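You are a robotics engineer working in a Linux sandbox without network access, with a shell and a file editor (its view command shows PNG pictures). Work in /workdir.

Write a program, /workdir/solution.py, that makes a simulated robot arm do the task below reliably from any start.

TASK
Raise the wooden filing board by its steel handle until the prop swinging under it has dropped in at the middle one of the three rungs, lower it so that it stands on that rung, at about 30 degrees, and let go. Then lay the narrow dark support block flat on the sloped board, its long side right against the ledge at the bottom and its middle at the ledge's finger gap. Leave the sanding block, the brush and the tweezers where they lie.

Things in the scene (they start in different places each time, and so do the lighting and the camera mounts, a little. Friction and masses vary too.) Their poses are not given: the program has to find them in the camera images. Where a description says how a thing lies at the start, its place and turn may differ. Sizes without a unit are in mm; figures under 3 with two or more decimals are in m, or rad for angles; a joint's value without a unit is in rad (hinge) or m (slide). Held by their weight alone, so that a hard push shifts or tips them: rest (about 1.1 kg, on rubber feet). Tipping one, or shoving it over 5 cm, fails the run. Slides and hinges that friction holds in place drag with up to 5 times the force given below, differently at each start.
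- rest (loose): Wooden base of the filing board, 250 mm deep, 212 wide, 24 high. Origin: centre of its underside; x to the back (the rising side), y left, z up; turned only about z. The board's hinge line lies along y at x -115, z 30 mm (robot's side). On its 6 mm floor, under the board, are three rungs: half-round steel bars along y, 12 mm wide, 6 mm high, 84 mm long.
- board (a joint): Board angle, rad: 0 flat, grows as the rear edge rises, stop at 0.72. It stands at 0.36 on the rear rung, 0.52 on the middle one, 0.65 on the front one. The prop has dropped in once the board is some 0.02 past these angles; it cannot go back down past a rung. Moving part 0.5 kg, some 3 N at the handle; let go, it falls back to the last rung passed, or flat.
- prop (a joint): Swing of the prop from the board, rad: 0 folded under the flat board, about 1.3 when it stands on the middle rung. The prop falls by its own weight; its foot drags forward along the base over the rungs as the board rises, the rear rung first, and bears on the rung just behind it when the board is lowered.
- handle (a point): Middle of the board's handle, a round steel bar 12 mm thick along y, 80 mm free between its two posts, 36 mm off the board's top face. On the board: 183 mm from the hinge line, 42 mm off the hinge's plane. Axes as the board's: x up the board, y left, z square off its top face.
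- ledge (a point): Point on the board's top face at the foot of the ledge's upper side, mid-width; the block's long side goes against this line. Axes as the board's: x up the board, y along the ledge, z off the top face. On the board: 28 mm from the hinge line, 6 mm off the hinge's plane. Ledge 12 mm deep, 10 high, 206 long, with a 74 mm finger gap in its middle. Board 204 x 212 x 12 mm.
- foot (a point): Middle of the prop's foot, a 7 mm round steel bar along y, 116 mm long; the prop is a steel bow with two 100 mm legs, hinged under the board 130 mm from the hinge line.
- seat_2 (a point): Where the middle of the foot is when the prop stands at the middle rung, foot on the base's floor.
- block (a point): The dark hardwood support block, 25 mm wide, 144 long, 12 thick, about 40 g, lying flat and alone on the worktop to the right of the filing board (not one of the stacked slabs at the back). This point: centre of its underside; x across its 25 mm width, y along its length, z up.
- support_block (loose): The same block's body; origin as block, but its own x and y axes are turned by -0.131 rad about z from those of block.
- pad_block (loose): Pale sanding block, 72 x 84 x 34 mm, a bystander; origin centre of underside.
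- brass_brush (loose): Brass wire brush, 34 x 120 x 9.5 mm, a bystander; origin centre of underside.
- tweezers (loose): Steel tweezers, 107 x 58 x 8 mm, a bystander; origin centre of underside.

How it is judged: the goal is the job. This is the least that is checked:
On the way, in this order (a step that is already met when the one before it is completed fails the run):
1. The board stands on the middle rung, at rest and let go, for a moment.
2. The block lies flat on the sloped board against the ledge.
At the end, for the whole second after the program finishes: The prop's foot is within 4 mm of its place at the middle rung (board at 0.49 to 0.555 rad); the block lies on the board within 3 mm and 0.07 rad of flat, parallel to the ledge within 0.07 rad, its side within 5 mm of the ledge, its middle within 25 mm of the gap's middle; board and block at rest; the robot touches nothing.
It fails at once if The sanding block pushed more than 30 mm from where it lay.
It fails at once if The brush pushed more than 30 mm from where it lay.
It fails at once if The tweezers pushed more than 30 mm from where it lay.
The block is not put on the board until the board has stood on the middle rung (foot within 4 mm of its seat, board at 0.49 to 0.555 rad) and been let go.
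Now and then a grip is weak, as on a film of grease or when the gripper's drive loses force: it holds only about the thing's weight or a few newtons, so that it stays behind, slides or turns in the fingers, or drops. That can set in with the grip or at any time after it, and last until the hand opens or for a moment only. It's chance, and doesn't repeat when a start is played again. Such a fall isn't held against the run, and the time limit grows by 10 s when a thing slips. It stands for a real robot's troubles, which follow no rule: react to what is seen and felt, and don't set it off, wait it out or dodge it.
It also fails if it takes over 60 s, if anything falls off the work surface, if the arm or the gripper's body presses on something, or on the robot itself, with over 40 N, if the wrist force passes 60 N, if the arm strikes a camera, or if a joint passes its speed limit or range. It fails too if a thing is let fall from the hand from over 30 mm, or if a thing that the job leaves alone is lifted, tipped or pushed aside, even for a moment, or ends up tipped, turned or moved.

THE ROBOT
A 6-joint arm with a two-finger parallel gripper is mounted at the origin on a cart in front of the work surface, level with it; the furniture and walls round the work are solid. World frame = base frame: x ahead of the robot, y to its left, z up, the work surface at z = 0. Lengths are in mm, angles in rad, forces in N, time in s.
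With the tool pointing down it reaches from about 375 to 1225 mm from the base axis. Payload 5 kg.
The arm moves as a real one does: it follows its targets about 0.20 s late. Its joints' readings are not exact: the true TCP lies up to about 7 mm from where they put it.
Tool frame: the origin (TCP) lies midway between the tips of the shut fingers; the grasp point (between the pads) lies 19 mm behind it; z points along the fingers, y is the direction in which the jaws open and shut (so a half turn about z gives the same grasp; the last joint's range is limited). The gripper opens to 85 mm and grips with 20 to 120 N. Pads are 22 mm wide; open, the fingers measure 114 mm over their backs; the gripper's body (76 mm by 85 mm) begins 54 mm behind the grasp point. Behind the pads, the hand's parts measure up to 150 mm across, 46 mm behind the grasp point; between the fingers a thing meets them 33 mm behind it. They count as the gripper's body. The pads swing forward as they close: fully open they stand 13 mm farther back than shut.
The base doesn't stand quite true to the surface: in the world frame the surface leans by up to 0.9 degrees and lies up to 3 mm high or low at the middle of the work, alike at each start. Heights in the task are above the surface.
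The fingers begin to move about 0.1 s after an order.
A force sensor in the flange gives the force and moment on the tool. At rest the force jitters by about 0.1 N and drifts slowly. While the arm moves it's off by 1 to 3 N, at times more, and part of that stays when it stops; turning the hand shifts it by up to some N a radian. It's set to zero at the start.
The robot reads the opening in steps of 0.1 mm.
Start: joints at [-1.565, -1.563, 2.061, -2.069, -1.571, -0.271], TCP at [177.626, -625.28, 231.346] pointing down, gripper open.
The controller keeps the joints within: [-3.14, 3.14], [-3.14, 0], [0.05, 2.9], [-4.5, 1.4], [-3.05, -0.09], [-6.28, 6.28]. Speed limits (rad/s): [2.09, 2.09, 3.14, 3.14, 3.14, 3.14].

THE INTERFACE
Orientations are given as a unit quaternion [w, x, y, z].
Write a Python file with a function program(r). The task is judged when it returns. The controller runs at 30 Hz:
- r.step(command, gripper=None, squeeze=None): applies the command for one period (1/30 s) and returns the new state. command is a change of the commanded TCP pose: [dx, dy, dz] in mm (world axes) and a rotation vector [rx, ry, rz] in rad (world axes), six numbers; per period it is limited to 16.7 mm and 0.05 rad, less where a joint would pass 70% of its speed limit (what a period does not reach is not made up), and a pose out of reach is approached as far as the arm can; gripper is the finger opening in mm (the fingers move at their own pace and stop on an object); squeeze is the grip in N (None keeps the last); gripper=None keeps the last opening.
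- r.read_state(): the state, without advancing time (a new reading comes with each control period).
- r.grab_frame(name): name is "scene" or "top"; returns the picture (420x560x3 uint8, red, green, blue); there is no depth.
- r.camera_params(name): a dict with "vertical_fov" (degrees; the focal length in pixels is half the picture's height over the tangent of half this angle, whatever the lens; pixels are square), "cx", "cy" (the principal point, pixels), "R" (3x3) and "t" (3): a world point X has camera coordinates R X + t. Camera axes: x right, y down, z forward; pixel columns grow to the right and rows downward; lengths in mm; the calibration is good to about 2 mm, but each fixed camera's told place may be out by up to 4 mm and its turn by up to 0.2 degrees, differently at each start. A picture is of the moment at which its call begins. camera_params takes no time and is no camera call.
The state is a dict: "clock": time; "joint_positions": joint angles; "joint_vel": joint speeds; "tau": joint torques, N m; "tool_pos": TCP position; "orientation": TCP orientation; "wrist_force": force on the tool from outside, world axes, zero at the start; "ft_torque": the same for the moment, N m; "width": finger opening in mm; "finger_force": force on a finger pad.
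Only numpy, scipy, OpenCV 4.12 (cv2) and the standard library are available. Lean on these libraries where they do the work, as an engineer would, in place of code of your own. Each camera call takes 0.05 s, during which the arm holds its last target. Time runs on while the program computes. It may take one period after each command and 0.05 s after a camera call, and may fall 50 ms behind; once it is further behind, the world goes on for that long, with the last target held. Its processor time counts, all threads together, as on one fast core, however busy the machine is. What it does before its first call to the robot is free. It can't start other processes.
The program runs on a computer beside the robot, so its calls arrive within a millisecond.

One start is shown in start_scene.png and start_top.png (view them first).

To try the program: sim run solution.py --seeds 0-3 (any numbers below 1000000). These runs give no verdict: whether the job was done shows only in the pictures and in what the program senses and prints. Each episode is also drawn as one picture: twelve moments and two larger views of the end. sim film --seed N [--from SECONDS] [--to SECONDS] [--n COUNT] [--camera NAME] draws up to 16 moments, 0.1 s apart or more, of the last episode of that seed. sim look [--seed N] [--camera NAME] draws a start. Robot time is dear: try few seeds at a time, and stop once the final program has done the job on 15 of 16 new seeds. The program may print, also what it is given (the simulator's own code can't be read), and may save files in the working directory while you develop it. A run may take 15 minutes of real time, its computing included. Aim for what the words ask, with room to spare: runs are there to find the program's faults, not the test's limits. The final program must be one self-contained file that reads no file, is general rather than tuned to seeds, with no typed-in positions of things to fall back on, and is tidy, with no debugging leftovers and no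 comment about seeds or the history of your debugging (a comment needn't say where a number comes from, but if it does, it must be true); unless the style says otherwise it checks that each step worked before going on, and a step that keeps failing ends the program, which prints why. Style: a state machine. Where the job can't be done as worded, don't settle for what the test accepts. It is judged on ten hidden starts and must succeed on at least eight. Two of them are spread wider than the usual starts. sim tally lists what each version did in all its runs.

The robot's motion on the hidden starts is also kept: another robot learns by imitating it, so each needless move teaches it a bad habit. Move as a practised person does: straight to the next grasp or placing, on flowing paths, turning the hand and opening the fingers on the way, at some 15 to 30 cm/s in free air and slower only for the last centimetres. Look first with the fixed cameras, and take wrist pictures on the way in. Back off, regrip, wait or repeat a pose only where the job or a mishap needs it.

View /workdir/start_scene.png

View /workdir/start_top.png

```bash
cd /workdir; ls -la; sim --help; sim run --help; sim look --help; sim film --help; nproc; python3 -c "import matplotlib; print(1)"
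```

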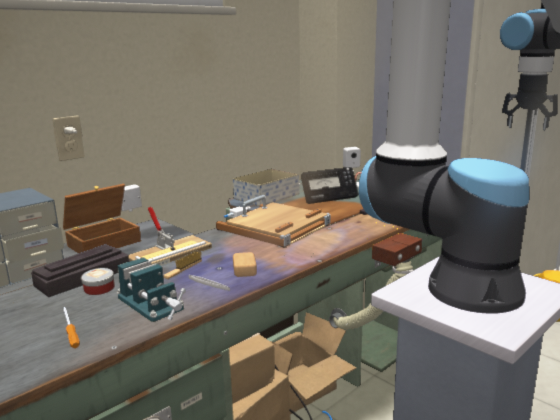

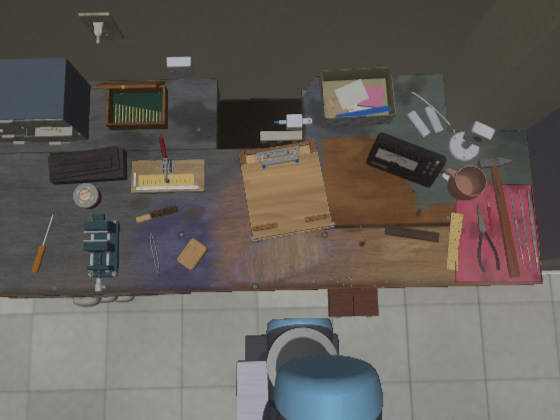

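```text
total 580
drwxr-xr-x  3 agent agent   4096 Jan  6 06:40 .
drwxr-xr-x 23 root  root    4096 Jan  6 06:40 ..
drwxr-xr-x  2 agent agent   4096 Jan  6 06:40 pics
-rw-r--r--  1 agent agent 274772 Jan  1  1970 start_scene.png
-rw-r--r--  1 agent agent 301126 Jan  1  1970 start_top.png
usage: sim [-h] {run,look,film,tally} ...

positional arguments:
  {run,look,film,tally}

options:
  -h, --help            show this help message and exit
usage: sim run [-h] [--seeds SEEDS] [--film] program

positional arguments:
  program

options:
  -h, --help     show this help message and exit
  --seeds SEEDS
  --film
usage: sim look [-h] [--seed SEED] [--camera CAMERA]

options:
  -h, --help       show this help message and exit
  --seed SEED
  --camera CAMERA
usage: sim film [-h] [--seed SEED] [--from START] [--to STOP] [--n N]
                [--camera CAMERA]

options:
  -h, --help       show this help message and exit
  --seed SEED
  --from START
  --to STOP
  --n N
  --camera CAMERA
4
Traceback (most recent call last):
  File "<string>", line 1, in <module>
    import matplotlib; print(1)
    ^^^^^^^^^^^^^^^^^
ModuleNotFoundError: No module named 'matplotlib'
```

```bash
cd /workdir; mkdir -p data; cat > grab.py <<'E'
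import numpy as np, cv2, pickle, time, os
def program(r):
    d={'s':r.read_state()}
    for n in('top','scene'):
        d[n]=r.grab_frame(n); d[n+'_p']=r.camera_params(n)
    k=len(os.listdir('data'))
    pickle.dump(d,open('data/g%d_%d.pkl'%(time.time()*1000,os.getpid()),'wb'))
    print(d['s'],d['top_p'],d['scene_p'])
E
time sim run grab.py --seeds 0-1; ls data pics; time sim look --seed 2 --camera top; ls pics
```

```text
seed 0: ran (1.4 s)
  peaks (forces smoothed over 0.04 s; joint_speed as a share of its limit): {'wrist_N': 0.03, 'joint_speed': 0.0}
  printed:
    {'clock': 0.0, 'joint_positions': array([-1.56500316, -1.56330157,  2.06120601, -2.0687987 , -1.5707995 ,
           -0.27100824]), 'joint_vel': array([ 0.00114788, -0.00090228, -0.00263839, -0.00101341, -0.00181029,
           -0.00026879]), 'tau': array([ 4.86727020e-01, -4.24467210e+01, -4.15154419e+01, -4.13125411e+00,
            2.16083665e-02,  1.52312373e-03]), 'tool_pos': array([ 177.62436972, -625.27633821,  231.34323946]), 'orientation': array([ 3.98637464e-05,  7.97897302e-01, -6.02793408e-01,  2.84839359e-05]), 'wrist_force': array([0., 0., 0.]), 'ft_torque': array([-2.82509628e-05, -3.97500072e-04,  2.40451927e-04]), 'finger_force': 0.0, 'width': 85.40400000000001} {'vertical_fov': 44.082873468357306, 'cx': 280.6343167763076, 'cy': 207.7850406409162, 'R': array([[ 0.00404716, -0.99997195,  0.00630266],
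           [-0.98464944, -0.0050848 , -0.17446957],
           [ 0.17449673, -0.00549981, -0.98464239]]), 't': array([  59.59596014,  555.27990221, 1288.23274862])} {'vertical_fov': 44.90320160017506, 'cx': 275.31498616710746, 'cy': 210.7196019609038, 'R': array([[-0.69882969, -0.71508008, -0.01724953],
           [-0.21152307,  0.22963288, -0.95001407],
           [ 0.68329719, -0.66024937, -0.31173021]]), 't': array([ 385.58134806,  164.89147874, 1071.63897703])}
seed 1: ran (1.4 s)
  peaks (forces smoothed over 0.04 s; joint_speed as a share of its limit): {'wrist_N': 0.03, 'joint_speed': 0.0}
  printed:
    {'clock': 0.0, 'joint_positions': array([-1.56499926, -1.56329799,  2.06120057, -2.06880259, -1.5707984 ,
           -0.27099792]), 'joint_vel': array([-8.24287030e-04,  4.87955857e-04, -2.21776579e-03,  5.48321295e-05,
            3.67762821e-03,  2.21962638e-03]), 'tau': array([ 4.87597546e-01, -4.24519851e+01, -4.15134551e+01, -4.13065794e+00,
            2.60443749e-02,  3.65567514e-03]), 'tool_pos': array([ 177.62715422, -625.28001072,  231.34484898]), 'orientation': array([ 4.18123562e-05,  7.97895367e-01, -6.02795969e-01,  3.06680601e-05]), 'wrist_force': array([0., 0., 0.]), 'ft_torque': array([0.00460725, 0.00307132, 0.00173606]), 'finger_force': 0.0, 'width': 85.40400000000001} {'vertical_fov': 44.082873468357306, 'cx': 280.6343167763076, 'cy': 207.7850406409162, 'R': array([[-0.01909672, -0.99977733,  0.00897803],
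           [-0.9884862 ,  0.01753142, -0.15029201],
           [ 0.15010115, -0.01174474, -0.98860088]]), 't': array([  51.99078351,  523.91050164, 1298.61204892])} {'vertical_fov': 44.90320160017506, 'cx': 275.31498616710746, 'cy': 210.7196019609038, 'R': array([[-0.67818173, -0.73488292,  0.0040781 ],
           [-0.23408962,  0.21076119, -0.94909524],
           [ 0.69661438, -0.64461369, -0.31496285]]), 't': array([ 426.01295986,  176.61980524, 1066.34224125])}
2 run
data:
g1799217654431_889.pkl
g1799217654756_892.pkl

pics:
picture: /workdir/pics/look_1.png
look_1.png

real	0m25.988s
user	0m0.084s
sys	0m0.006s

real	0m8.323s
user	0m0.071s
sys	0m0.024s
```

```bash
cd /workdir; python3 -c "
import cv2;print(cv2.imread('pics/look_1.png').shape)"; python3 - <<'E'
import pickle,glob,cv2,numpy as np
ims=[]
for f in sorted(glob.glob('data/g*')):
    d=pickle.load(open(f,'rb'))
    for n in('top','scene'):
        p=d[n+'_p'];print(-p['R'].T@p['t'])
    a=cv2.resize(d['top'][120:280,220:470,::-1],None,fx=4,fy=4,interpolation=cv2.INTER_CUBIC)
    b=cv2.resize(d['scene'][170:270,200:400,::-1],None,fx=5,fy=5,interpolation=cv2.INTER_CUBIC)
    ims.append(np.vstack([a,b]))
cv2.imwrite('v.png',np.hstack(ims))
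E
```

View /workdir/v.png

View /workdir/pics/look_1.png

```text
(420, 560, 3)
[ 321.72245119   69.50280751 1364.95241201]
[-427.91385546  945.4059901   497.36256293]
[ 323.94799166   58.04617267 1362.08180717]
[-412.57026368  963.22385956  501.74988485]
```

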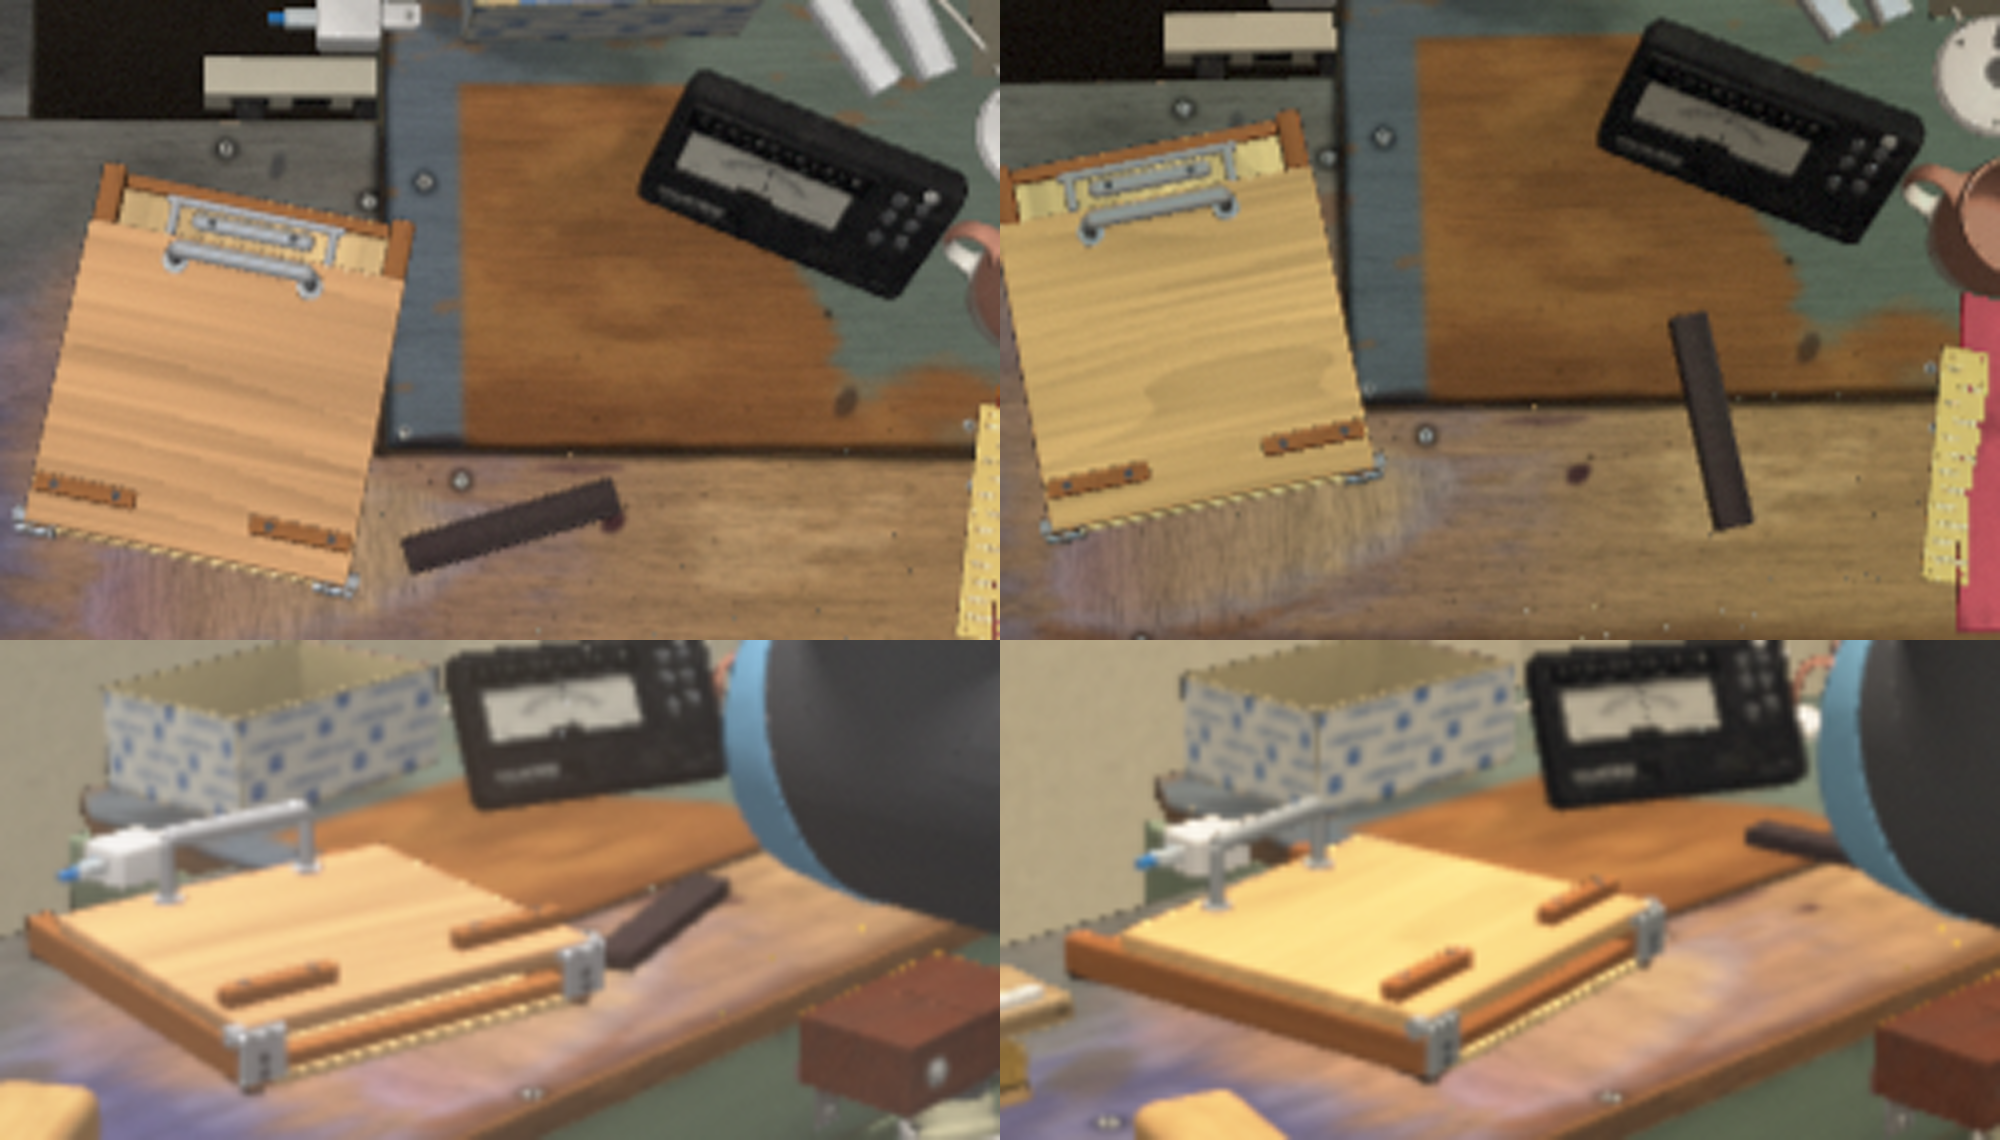

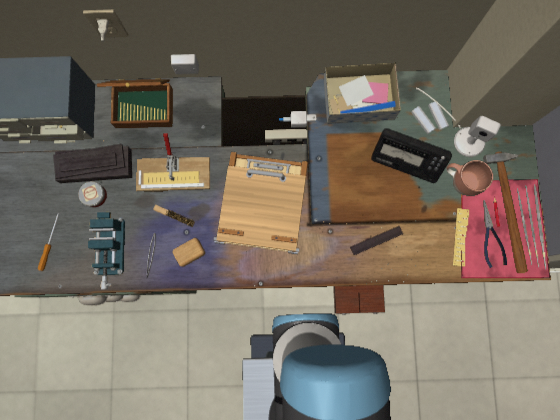

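```bash
cd /workdir; sed -i '/print(/d' grab.py; sim run grab.py --seeds 2-19 >/dev/null; python3 - <<'E'
import pickle,glob,cv2,numpy as np
ims=[]
for f in sorted(glob.glob('data/g*')):
    d=pickle.load(open(f,'rb'))
    a=cv2.resize(d['top'][115:295,200:480,::-1],None,fx=1.75,fy=1.75,interpolation=cv2.INTER_CUBIC)
    ims.append(a)
cv2.imwrite('v.png',np.vstack([np.hstack(ims[i:i+4]) for i in range(0,20,4)]))
E
```

View /workdir/v.png

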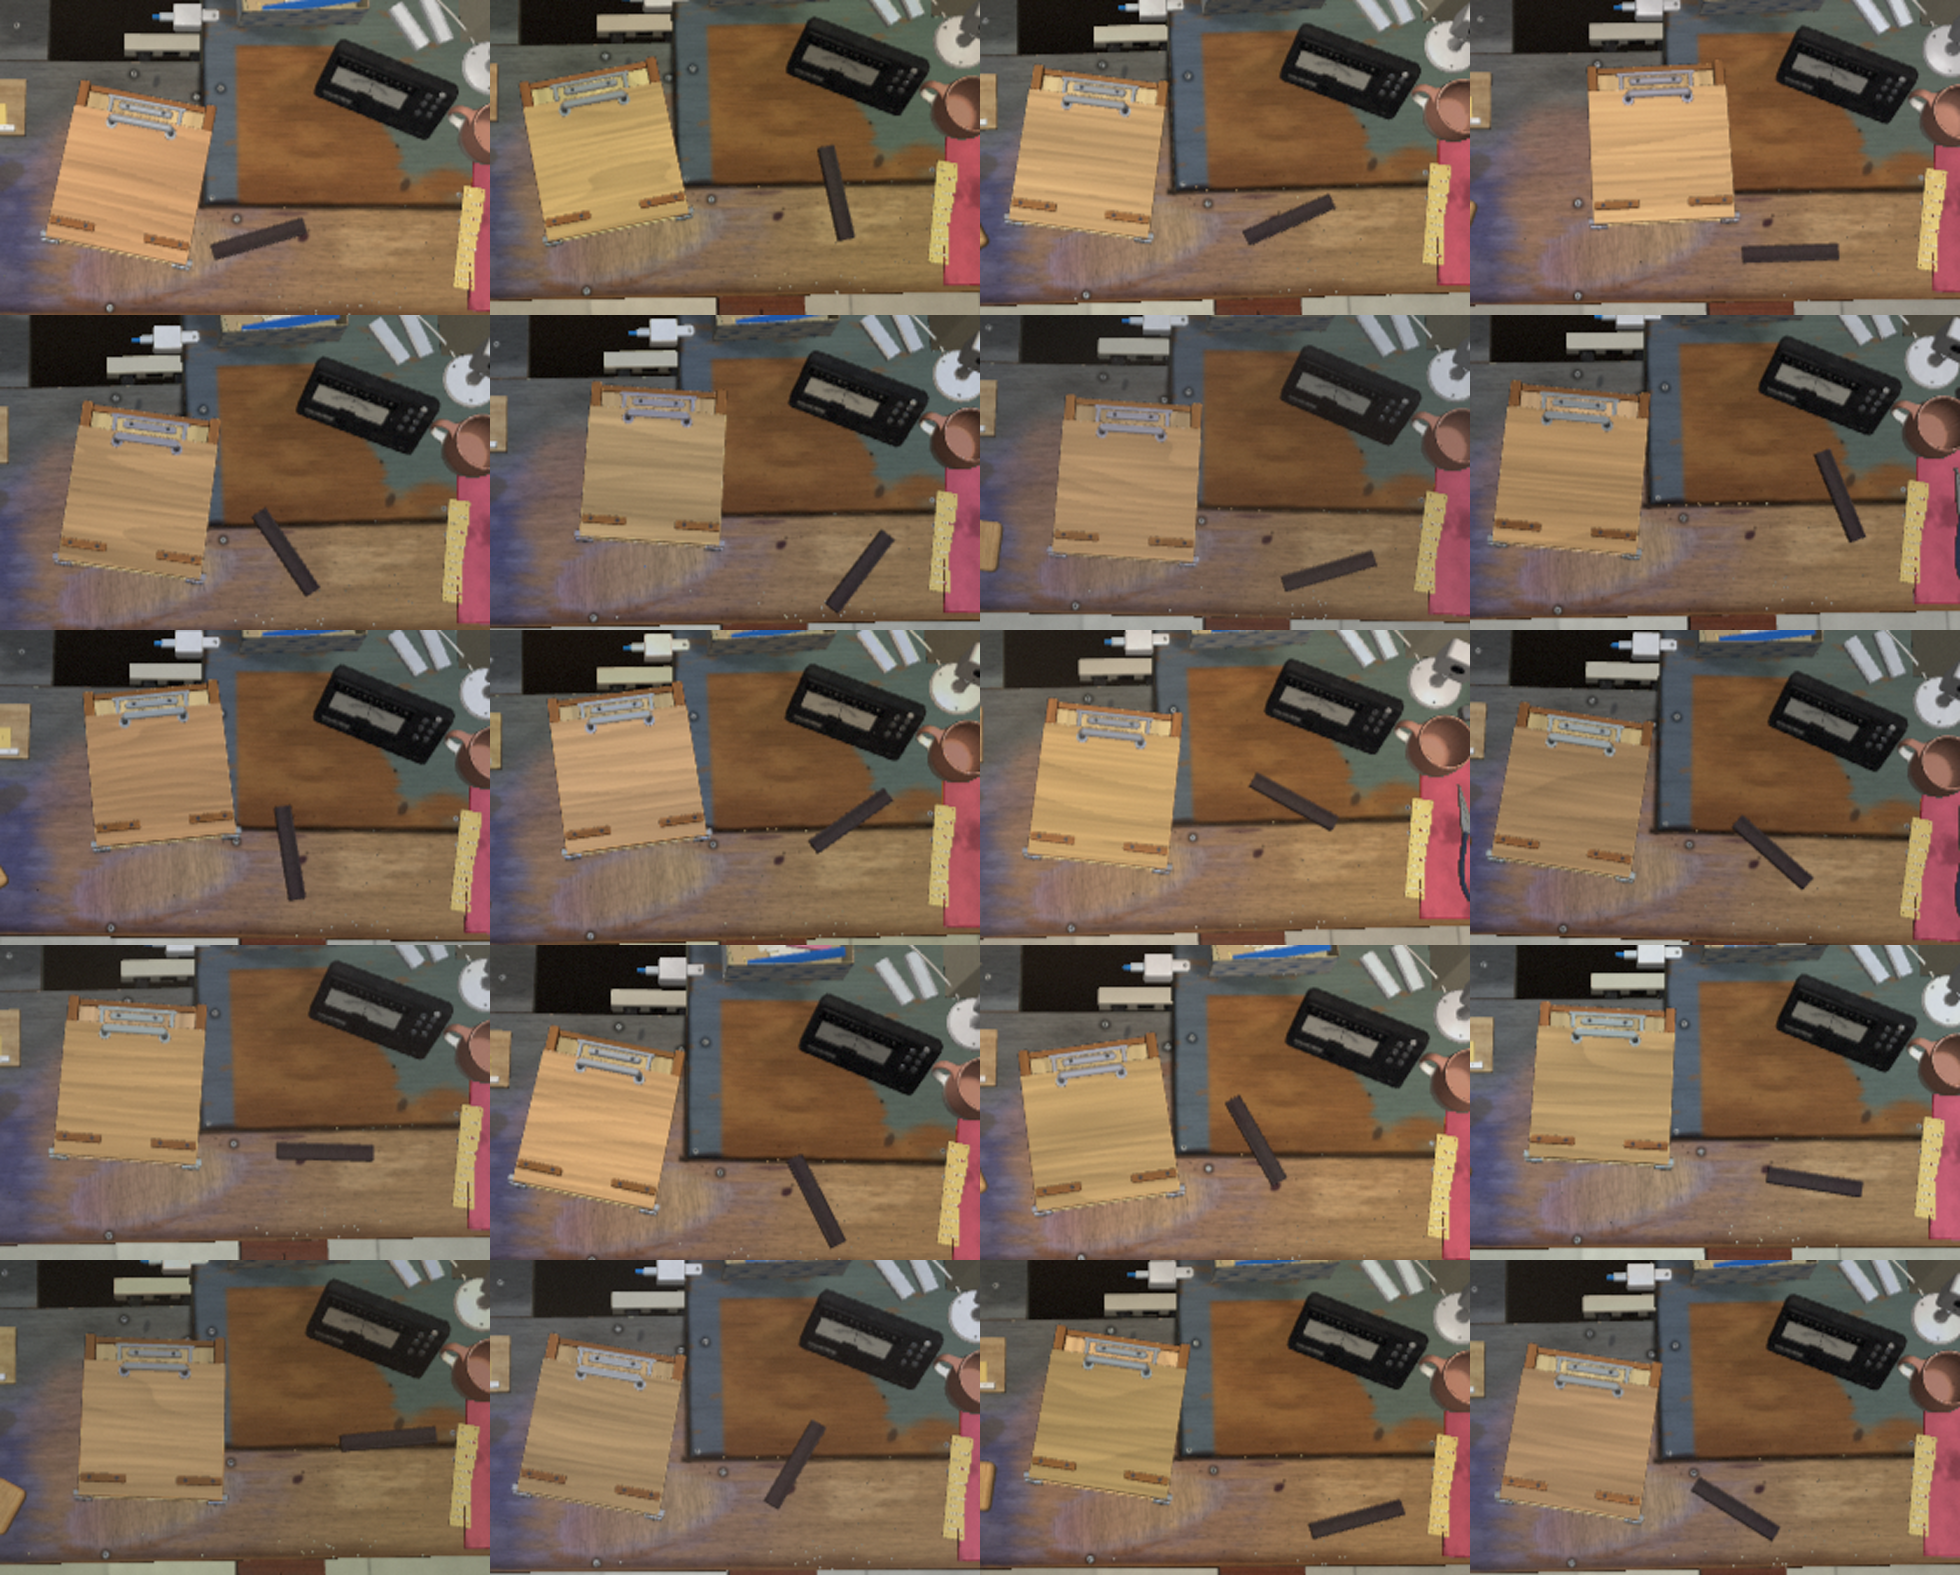

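```bash
cd /workdir; cat > vis.py <<'E'
import cv2
import numpy as np
from scipy.optimize import least_squares
from scipy.spatial.transform import Rotation

cv2.setNumThreads(1)
X, Y, Z = np.eye(3)
HINGE_HEIGHT = 30.0
BOARD_X = (-4.0, 200.0)
BOARD_HALF_WIDTH = 106.0
BOARD_TOP = 6.0
LEDGE_X = (16.0, 28.0)
LEDGE_Y = (37.0, 103.0)
LEDGE_TOP = 16.0
HANDLE = np.array([183.0, 0.0, 42.0])
BLOCK_WIDTH, BLOCK_LENGTH, BLOCK_THICK = 25.0, 144.0, 12.0

def turn(axis, angle):
    return Rotation.from_rotvec(np.asarray(axis) * angle).as_matrix()

class Frame:
    def __init__(self, origin, axes):
        self.p = np.array(origin, float); self.R = np.array(axes, float)
    def at(self, local):
        return self.p + np.asarray(local) @ self.R.T
    def local(self, world):
        return (np.asarray(world) - self.p) @ self.R

def board_frame(x, y, yaw, angle=0.0, z=HINGE_HEIGHT):
    return Frame([x, y, z], turn(Z, yaw) @ turn(Y, -angle))

class View:
    def __init__(self, image, params):
        self.image = image.astype(np.float32)
        f = image.shape[0] / 2 / np.tan(np.radians(params["vertical_fov"]) / 2)
        K = np.array([[f, 0, params["cx"]], [0, f, params["cy"]], [0, 0, 1]])
        self.P = K @ np.column_stack([params["R"], params["t"]])
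    def project(self, points):
        h = points @ self.P[:, :3].T + self.P[:, 3]
        return h[..., :2] / h[..., 2:]
    def sample(self, px):
        return cv2.remap(self.image, px.astype(np.float32), None, cv2.INTER_LINEAR, borderMode=cv2.BORDER_REPLICATE)
    def rectify(self, frame, xs, ys, z):
        gx, gy = np.meshgrid(xs, ys, indexing="ij")
        return self.sample(self.project(frame.at(np.stack([gx, gy, np.full_like(gx, z)], -1))))
E
cat > t1.py <<'E'
from vis import *
import pickle,glob,time
def board_template(yaw,cell):
    u=np.arange(-160,160.1,cell)
    gx,gy=np.meshgrid(u,u,indexing='ij')
    c,s=np.cos(yaw),np.sin(yaw)
    x=c*gx+s*gy+100;y=np.abs(-s*gx+c*gy)
    board=(x>-4)&(x<200)&(y<106)
    ring=(x>-20)&(x<200)&(y<122)&~board
    ledge=(x>16)&(x<28)&(y>37)&(y<103)
    h=(x>180)&(x<200)&(y<50)
    dark=ring|ledge|h; light=board&~dark
    return (light/light.sum()-dark/dark.sum()).astype(np.float32)
W=Frame([0,0,0],np.eye(3))
ims=[]
for f in sorted(glob.glob('data/g*')):
    d=pickle.load(open(f,'rb'));v=View(d['top'],d['top_p'])
    t=time.process_time()
    cell=4.;xs=np.arange(250,950,cell);ys=np.arange(-400,500,cell)
    im=v.rectify(W,xs,ys,36.);g=np.log(im[...,0]+im[...,1]+10)
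    best=[]
    for yaw in np.arange(-.7,.71,.05):
        m=cv2.matchTemplate(g,board_template(yaw,cell),cv2.TM_CCORR)
        i,j=np.unravel_index(m.argmax(),m.shape);best.append((m[i,j],xs[i]+160-100*np.cos(yaw),ys[j]+160-100*np.sin(yaw),yaw))
    b=max(best);print(np.round(b,2),time.process_time()-t)
    ims.append(v.rectify(board_frame(*b[1:]),np.arange(250,-30,-.7),np.arange(130,-130,-.7),6.))
cv2.imwrite('v.png',np.vstack([np.hstack(ims[i:i+5]) for i in range(0,20,5)])[...,::-1])
E
python3 t1.py
```

View /workdir/v.png

```text
[ 3.6000e-01  4.3199e+02  9.9870e+01 -2.0000e-01] 0.06589964999999998
[4.3000e-01 4.3599e+02 6.0130e+01 2.0000e-01] 0.07244083899999998
[ 3.7000e-01  4.4712e+02  1.1494e+02 -1.5000e-01] 0.07486809900000013
[ 4.10e-01  4.54e+02 -2.40e+01  0.00e+00] 0.0751359439999999
[3.30e-01 5.50e+02 3.36e+02 0.00e+00] 0.072870027
[ 3.5000e-01  5.6111e+02  3.5674e+02 -2.5000e-01] 0.06368751000000028
[ 3.2000e-01  5.7352e+02  4.0042e+02 -7.0000e-01] 0.06012856200000005
[ 3.800e-01  4.345e+02  9.398e+01 -1.000e-01] 0.05919462800000019
[ 3.5000e-01  5.6511e+02  3.5674e+02 -2.5000e-01] 0.0702263219999999
[4.100e-01 4.785e+02 3.402e+01 1.000e-01] 0.07418974999999994
[ 3.2000e-01  4.4312e+02  6.6940e+01 -1.5000e-01] 0.07397145900000002
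[ 3.5000e-01  5.5711e+02  3.6074e+02 -2.5000e-01] 0.0750226340000002
[ 3.400e-01  4.625e+02  8.598e+01 -1.000e-01] 0.07856037300000018
[ 4.2000e-01  4.3199e+02  1.2387e+02 -2.0000e-01] 0.07577251799999996
[3.3000e-01 4.7012e+02 8.3000e+01 5.0000e-02] 0.0729898819999999
[ 3.4000e-01  5.5311e+02  3.5674e+02 -2.5000e-01] 0.06788961100000002
[ 3.1000e-01  4.2212e+02  4.1000e+01 -5.0000e-02] 0.06835427000000038
[2.9000e-01 5.4650e+02 3.2602e+02 1.0000e-01] 0.06913729499999999
[ 3.2000e-01  5.5999e+02  3.5587e+02 -2.0000e-01] 0.06957998500000073
[ 3.0000e-01  5.5711e+02  3.6074e+02 -2.5000e-01] 0.06303554099999964
[ WARN:0@5.181] global loadsave.cpp:1063 imwrite_ Unsupported depth image for selected encoder is fallbacked to CV_8U.
```

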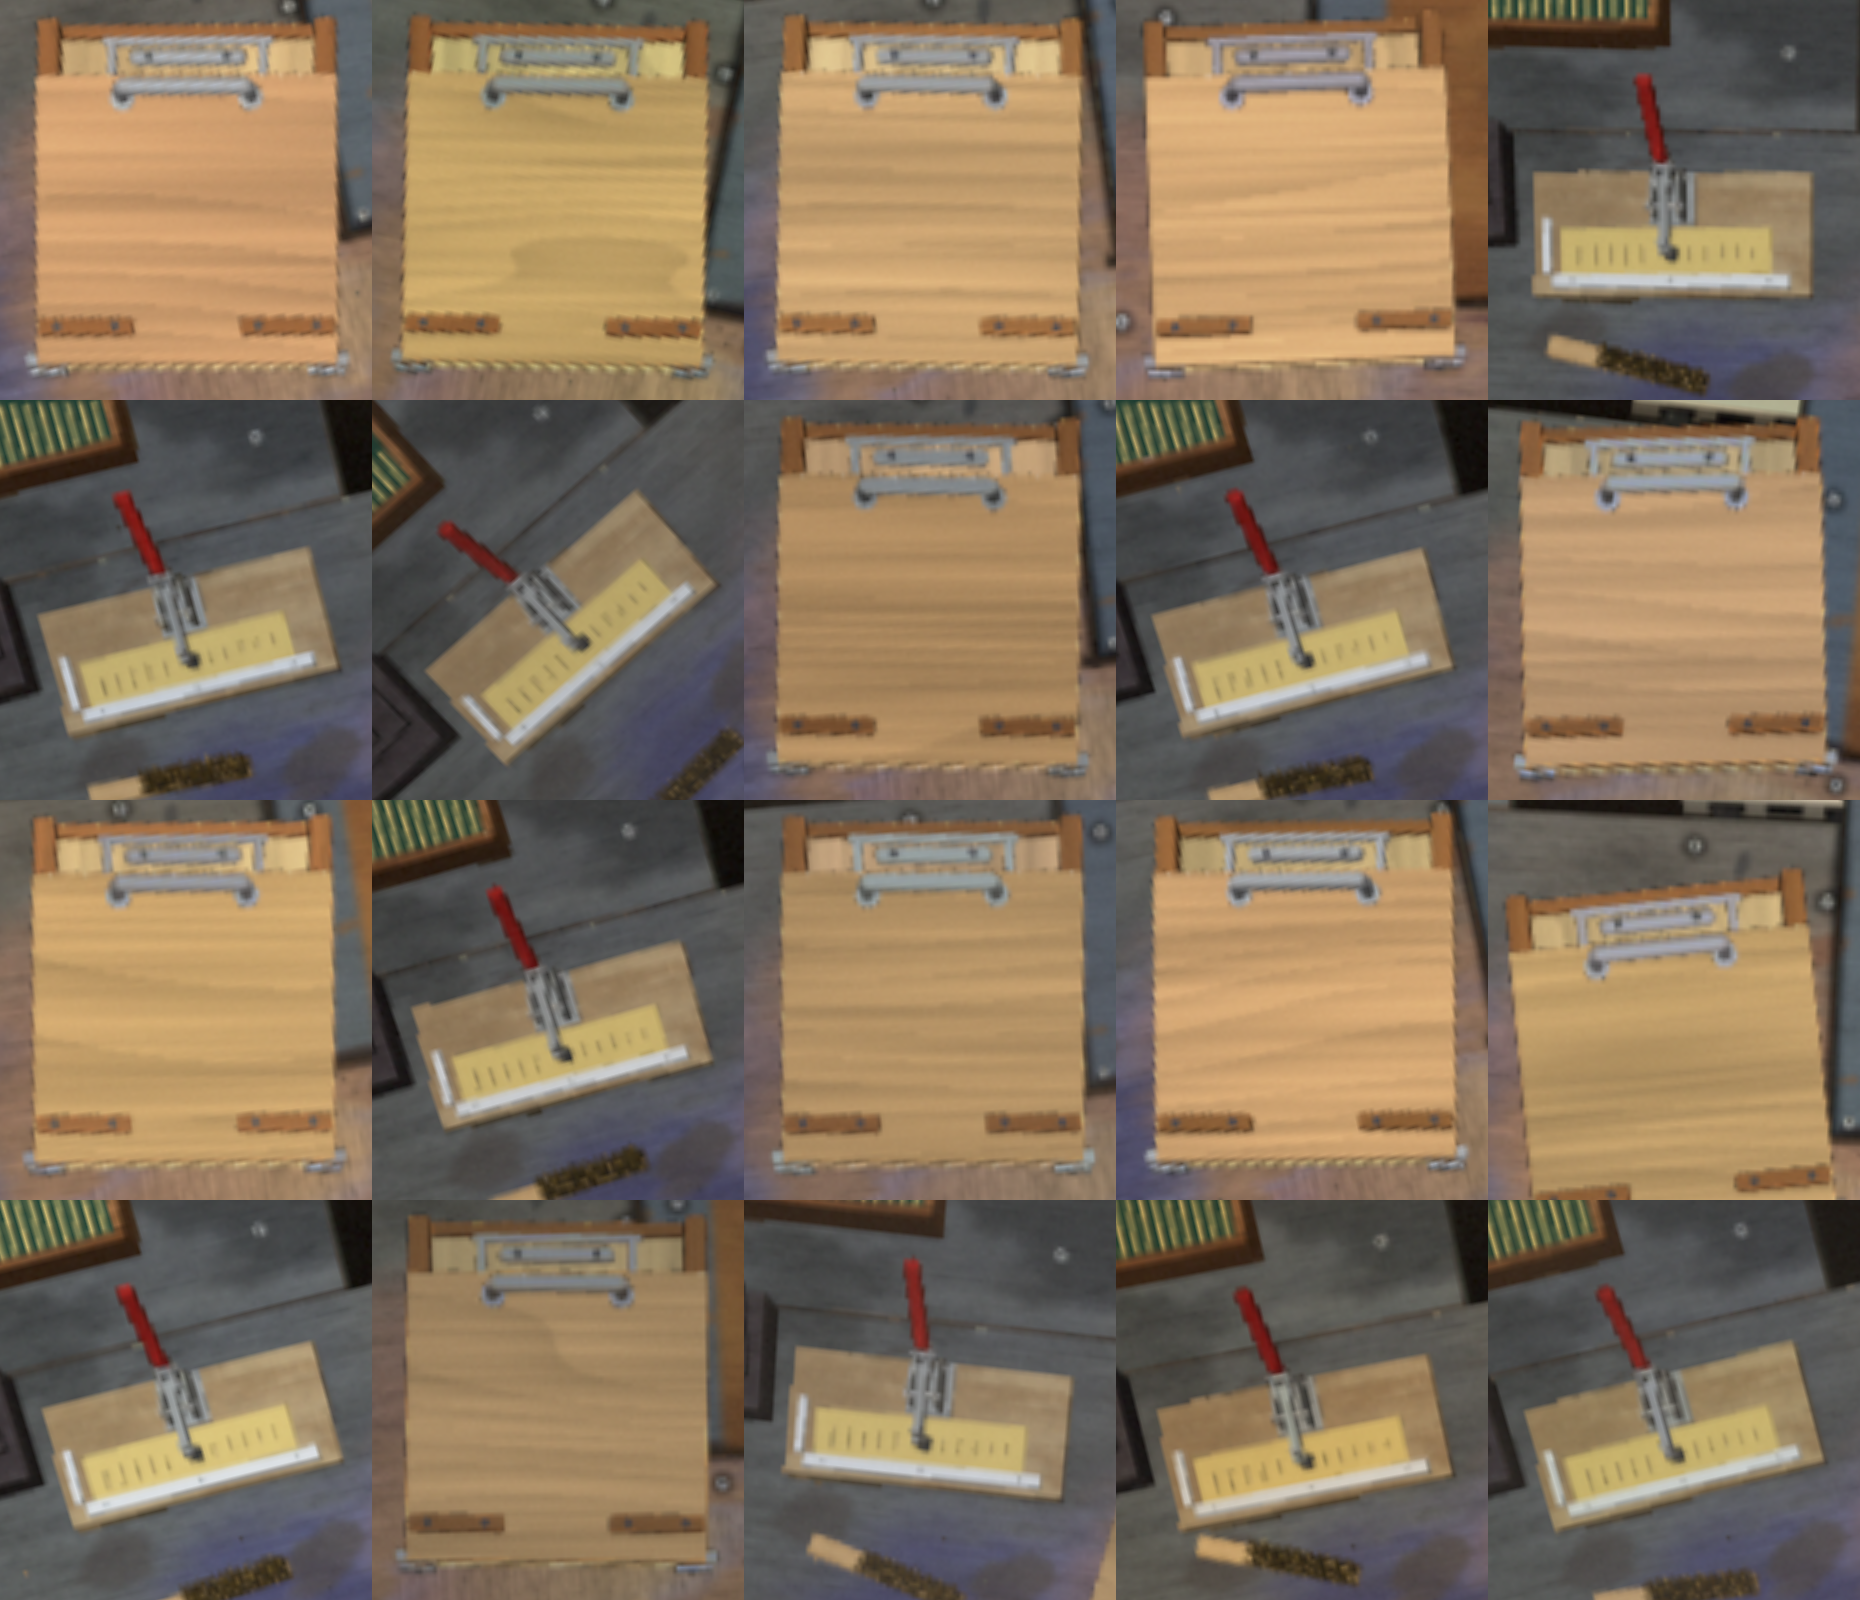

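```bash
cd /workdir; cat >> vis.py <<'E'

WORLD = Frame([0, 0, 0], np.eye(3))

def edge_points(segments, spacing):
    points, along = [], []
    for a, b in np.asarray(segments, float):
        length = np.linalg.norm(b - a)
        n = max(2, int(length / spacing))
        points.append(a + np.outer((np.arange(n) + 0.5) / n, b - a))
        along.append(np.tile((b - a) / length, (n, 1)))
    return np.vstack(points), np.vstack(along)

def face_edges(x0, x1, y0, y1, z, trim=3.0):
    """Edges of a rectangle, anticlockwise seen from above."""
    return [[(x0 + trim, y0, z), (x1 - trim, y0, z)], [(x1, y0 + trim, z), (x1, y1 - trim, z)],
            [(x1 - trim, y1, z), (x0 + trim, y1, z)], [(x0, y1 - trim, z), (x0, y0 + trim, z)]]

def outward(view, frame, edges):
    points, along = edges
    px = view.project(frame.at(points))
    t = view.project(frame.at(points + along)) - px
    t /= np.linalg.norm(t, axis=1, keepdims=True)
    return px, np.column_stack([-t[:, 1], t[:, 0]])

def fit_edges(view, frame_of, guess, edges, shade, reaches=(3.0, 2.0, 1.5)):
    params = np.array(guess, float)
    for reach in reaches:
        px, normal = outward(view, frame_of(params), edges)
        offsets = np.arange(-reach - 0.75, reach + 0.76, 0.25)
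        profile = shade(view.sample(px[:, None] + offsets[:, None] * normal[:, None]))
        step = profile[:, :-6] - profile[:, 6:]
        best = step.argmax(1)
        strength = step.max(1)
        weight = np.clip(step - 0.6 * strength[:, None], 0, None) * (np.abs(np.arange(step.shape[1]) - best[:, None]) <= 4) + 1e-9
        seen = px + normal * ((weight @ offsets[3:-3]) / weight.sum(1))[:, None]
        good = (strength > 0.08) & (best > 0) & (best < step.shape[1] - 1)
        def miss(q):
            return np.sum((view.project(frame_of(q).at(edges[0])) - seen) * normal, 1)
        if good.sum() < 10:
            return params, 0.0
        params = least_squares(lambda q: miss(q)[good], params, loss="soft_l1", f_scale=0.3, x_scale="jac", max_nfev=6).x
    global LAST; LAST = miss(params), good
    return params, float(np.mean(good & (np.abs(miss(params)) < 0.8)))

def wood(rgb):
    return np.log(rgb[..., 0] + rgb[..., 1] + 20)
E
cat > t1.py <<'E'
import vis
from vis import *
import pickle,glob,time
def board_template(yaw,cell):
    u=np.arange(-160,160.1,cell)
    gx,gy=np.meshgrid(u,u,indexing='ij')
    c,s=np.cos(yaw),np.sin(yaw)
    x=c*gx+s*gy+100;y=np.abs(-s*gx+c*gy)
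    board=(x>-4)&(x<200)&(y<106)
    ring=(x>-16)&(x<200)&(y<118)&~board
    ledge=(x>16)&(x<28)&(y>37)&(y<103)
    h=(x>180)&(x<200)&(y<50)
    t=np.where(ring|ledge,0,np.where(h,.5,1.))
    return t.astype(np.float32),(ring|board).astype(np.float32)
W=Frame([0,0,0],np.eye(3))
ims=[];im2=[]
seg=face_edges(*BOARD_X,-106,106,6)
seg=[seg[0],seg[2]]
for s in(-1,1):
    y0,y1=sorted((s*37,s*103))
    seg+= [e[::-1] for e in face_edges(16,28,y0,y1,16)]
E=edge_points(seg,4)
P=[]
for f in sorted(glob.glob('data/g*')):
    d=pickle.load(open(f,'rb'));v=View(d['top'],d['top_p'])
    t=time.process_time()
    cell=4.;xs=np.arange(250,950,cell);ys=np.arange(-400,500,cell)
    im=v.rectify(W,xs,ys,36.);g=wood(im)
    best=[]
    for yaw in np.arange(-.7,.71,.05):
        T,M=board_template(yaw,cell)
        m=np.nan_to_num(cv2.matchTemplate(g,T,cv2.TM_CCOEFF_NORMED,mask=M))
        i,j=np.unravel_index(m.argmax(),m.shape);best.append((m[i,j],xs[i]+160-100*np.cos(yaw),ys[j]+160-100*np.sin(yaw),yaw))
        m[max(i-15,0):i+15,max(j-15,0):j+15]=0
    b=max(best);t1=time.process_time()
    p,q=fit_edges(v,lambda q:board_frame(*q),b[1:],E,wood)
    P.append(p)
    print(np.round(b,2),np.round(p,3),q,t1-t,time.process_time()-t1)
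    ims.append(v.rectify(board_frame(*p),np.arange(250,-30,-.25),np.arange(130,-130,-.25),6.))
    im2.append(View(d['scene'],d['scene_p']).rectify(board_frame(*p),np.arange(250,-30,-.7),np.arange(130,-130,-.7),6.))
pickle.dump(P,open('P.pkl','wb'))
m=np.mean(ims,0).astype(np.uint8)
for x in range(-20,250,20): cv2.line(m,(0,(250-x)*4),(20,(250-x)*4),(255,255,255));cv2.putText(m,str(x),(22,(250-x)*4+4),0,.4,(255,255,255))
cv2.imwrite('v.png',m[...,::-1])
cv2.imwrite('v2.png',np.vstack([np.hstack(im2[i:i+5]) for i in range(0,20,5)])[...,::-1].astype(np.uint8))
E
python3 t1.py
```

View /workdir/v.png

View /workdir/v2.png

```text
[ 8.0000e-01  4.3199e+02  9.9870e+01 -2.0000e-01] [ 4.30365e+02  9.92160e+01 -1.95000e-01] 0.9518072289156626 1.565779084 0.0301934789999998
[7.8000e-01 4.3599e+02 6.4130e+01 2.0000e-01] [4.33987e+02 6.36890e+01 1.79000e-01] 0.9698795180722891 1.3682578410000001 0.010631588999999941
[ 8.1000e-01  4.4712e+02  1.1494e+02 -1.5000e-01] [ 4.46603e+02  1.17484e+02 -1.64000e-01] 0.891566265060241 1.5466619970000002 0.01718611999999986
[  0.85 454.   -24.     0.  ] [ 4.54423e+02 -2.61670e+01  3.50000e-02] 0.9457831325301205 1.7538447539999993 0.029673478999999503
[ 7.7000e-01  4.3112e+02  6.2940e+01 -1.5000e-01] [ 4.32772e+02  6.38310e+01 -1.68000e-01] 0.8554216867469879 1.5526777039999988 0.037269367000000386
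[ 7.800e-01  4.585e+02  2.198e+01 -1.000e-01] [ 4.57213e+02  2.20540e+01 -8.80000e-02] 0.9337349397590361 1.6271718469999996 0.013631549999999493
[ 8.5000e-01  4.1812e+02  3.7000e+01 -5.0000e-02] [ 4.18024e+02  3.77330e+01 -4.60000e-02] 0.9518072289156626 1.5994923510000003 0.022580104999999406
[ 7.500e-01  4.345e+02  9.398e+01 -1.000e-01] [ 4.32992e+02  9.57200e+01 -1.08000e-01] 0.9156626506024096 1.5506954119999996 0.021245754000002393
[7.900e-01 4.825e+02 3.002e+01 1.000e-01] [4.79721e+02 2.69400e+01 1.10000e-01] 0.9457831325301205 1.2184935530000018 0.011969874999998353
[8.400e-01 4.785e+02 3.402e+01 1.000e-01] [4.76628e+02 3.27670e+01 1.15000e-01] 0.9337349397590361 1.6126860950000008 0.022589372999998858
[ 8.0000e-01  4.4312e+02  7.0940e+01 -1.5000e-01] [ 4.43748e+02  6.77070e+01 -1.41000e-01] 0.9518072289156626 1.5400329040000003 0.023976474000001247
[ 7.1000e-01  4.3512e+02  1.1894e+02 -1.5000e-01] [ 4.35916e+02  1.16365e+02 -1.31000e-01] 0.9096385542168675 1.7966635839999974 0.03460782600000201
[ 8.200e-01  4.625e+02  8.598e+01 -1.000e-01] [ 4.62463e+02  8.34200e+01 -9.40000e-02] 0.9759036144578314 1.6221744470000026 0.030898417999999594
[ 8.2000e-01  4.3199e+02  1.2387e+02 -2.0000e-01] [ 4.32802e+02  1.20879e+02 -1.86000e-01] 0.9518072289156626 1.6821751109999994 0.02990825899999905
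[7.3000e-01 4.2712e+02 7.3060e+01 1.5000e-01] [4.25585e+02 7.16890e+01 1.48000e-01] 0.891566265060241 1.5021329949999966 0.020287050000000306
[ 7.5000e-01  4.5812e+02  7.3000e+01 -5.0000e-02] [ 4.58395e+02  7.16470e+01 -6.10000e-02] 0.9337349397590361 1.600659156000006 0.029166366999994864
[ 8.2000e-01  4.2212e+02  4.1000e+01 -5.0000e-02] [ 4.22603e+02  4.20520e+01 -5.30000e-02] 0.9397590361445783 1.2559032240000008 0.02253905599999939
[ 7.4000e-01  4.3199e+02  1.2387e+02 -2.0000e-01] [ 4.32053e+02  1.21331e+02 -1.82000e-01] 0.9216867469879518 1.4196402110000008 0.02044648500000079
[ 7.2000e-01  4.5112e+02  9.8940e+01 -1.5000e-01] [ 4.49843e+02  9.90360e+01 -1.67000e-01] 0.8554216867469879 1.5662029300000029 0.0336183719999994
[ 7.0000e-01  4.2312e+02  1.1094e+02 -1.5000e-01] [ 4.26437e+02  1.14229e+02 -1.77000e-01] 0.8132530120481928 1.6378551479999999 0.03413155799999856
```

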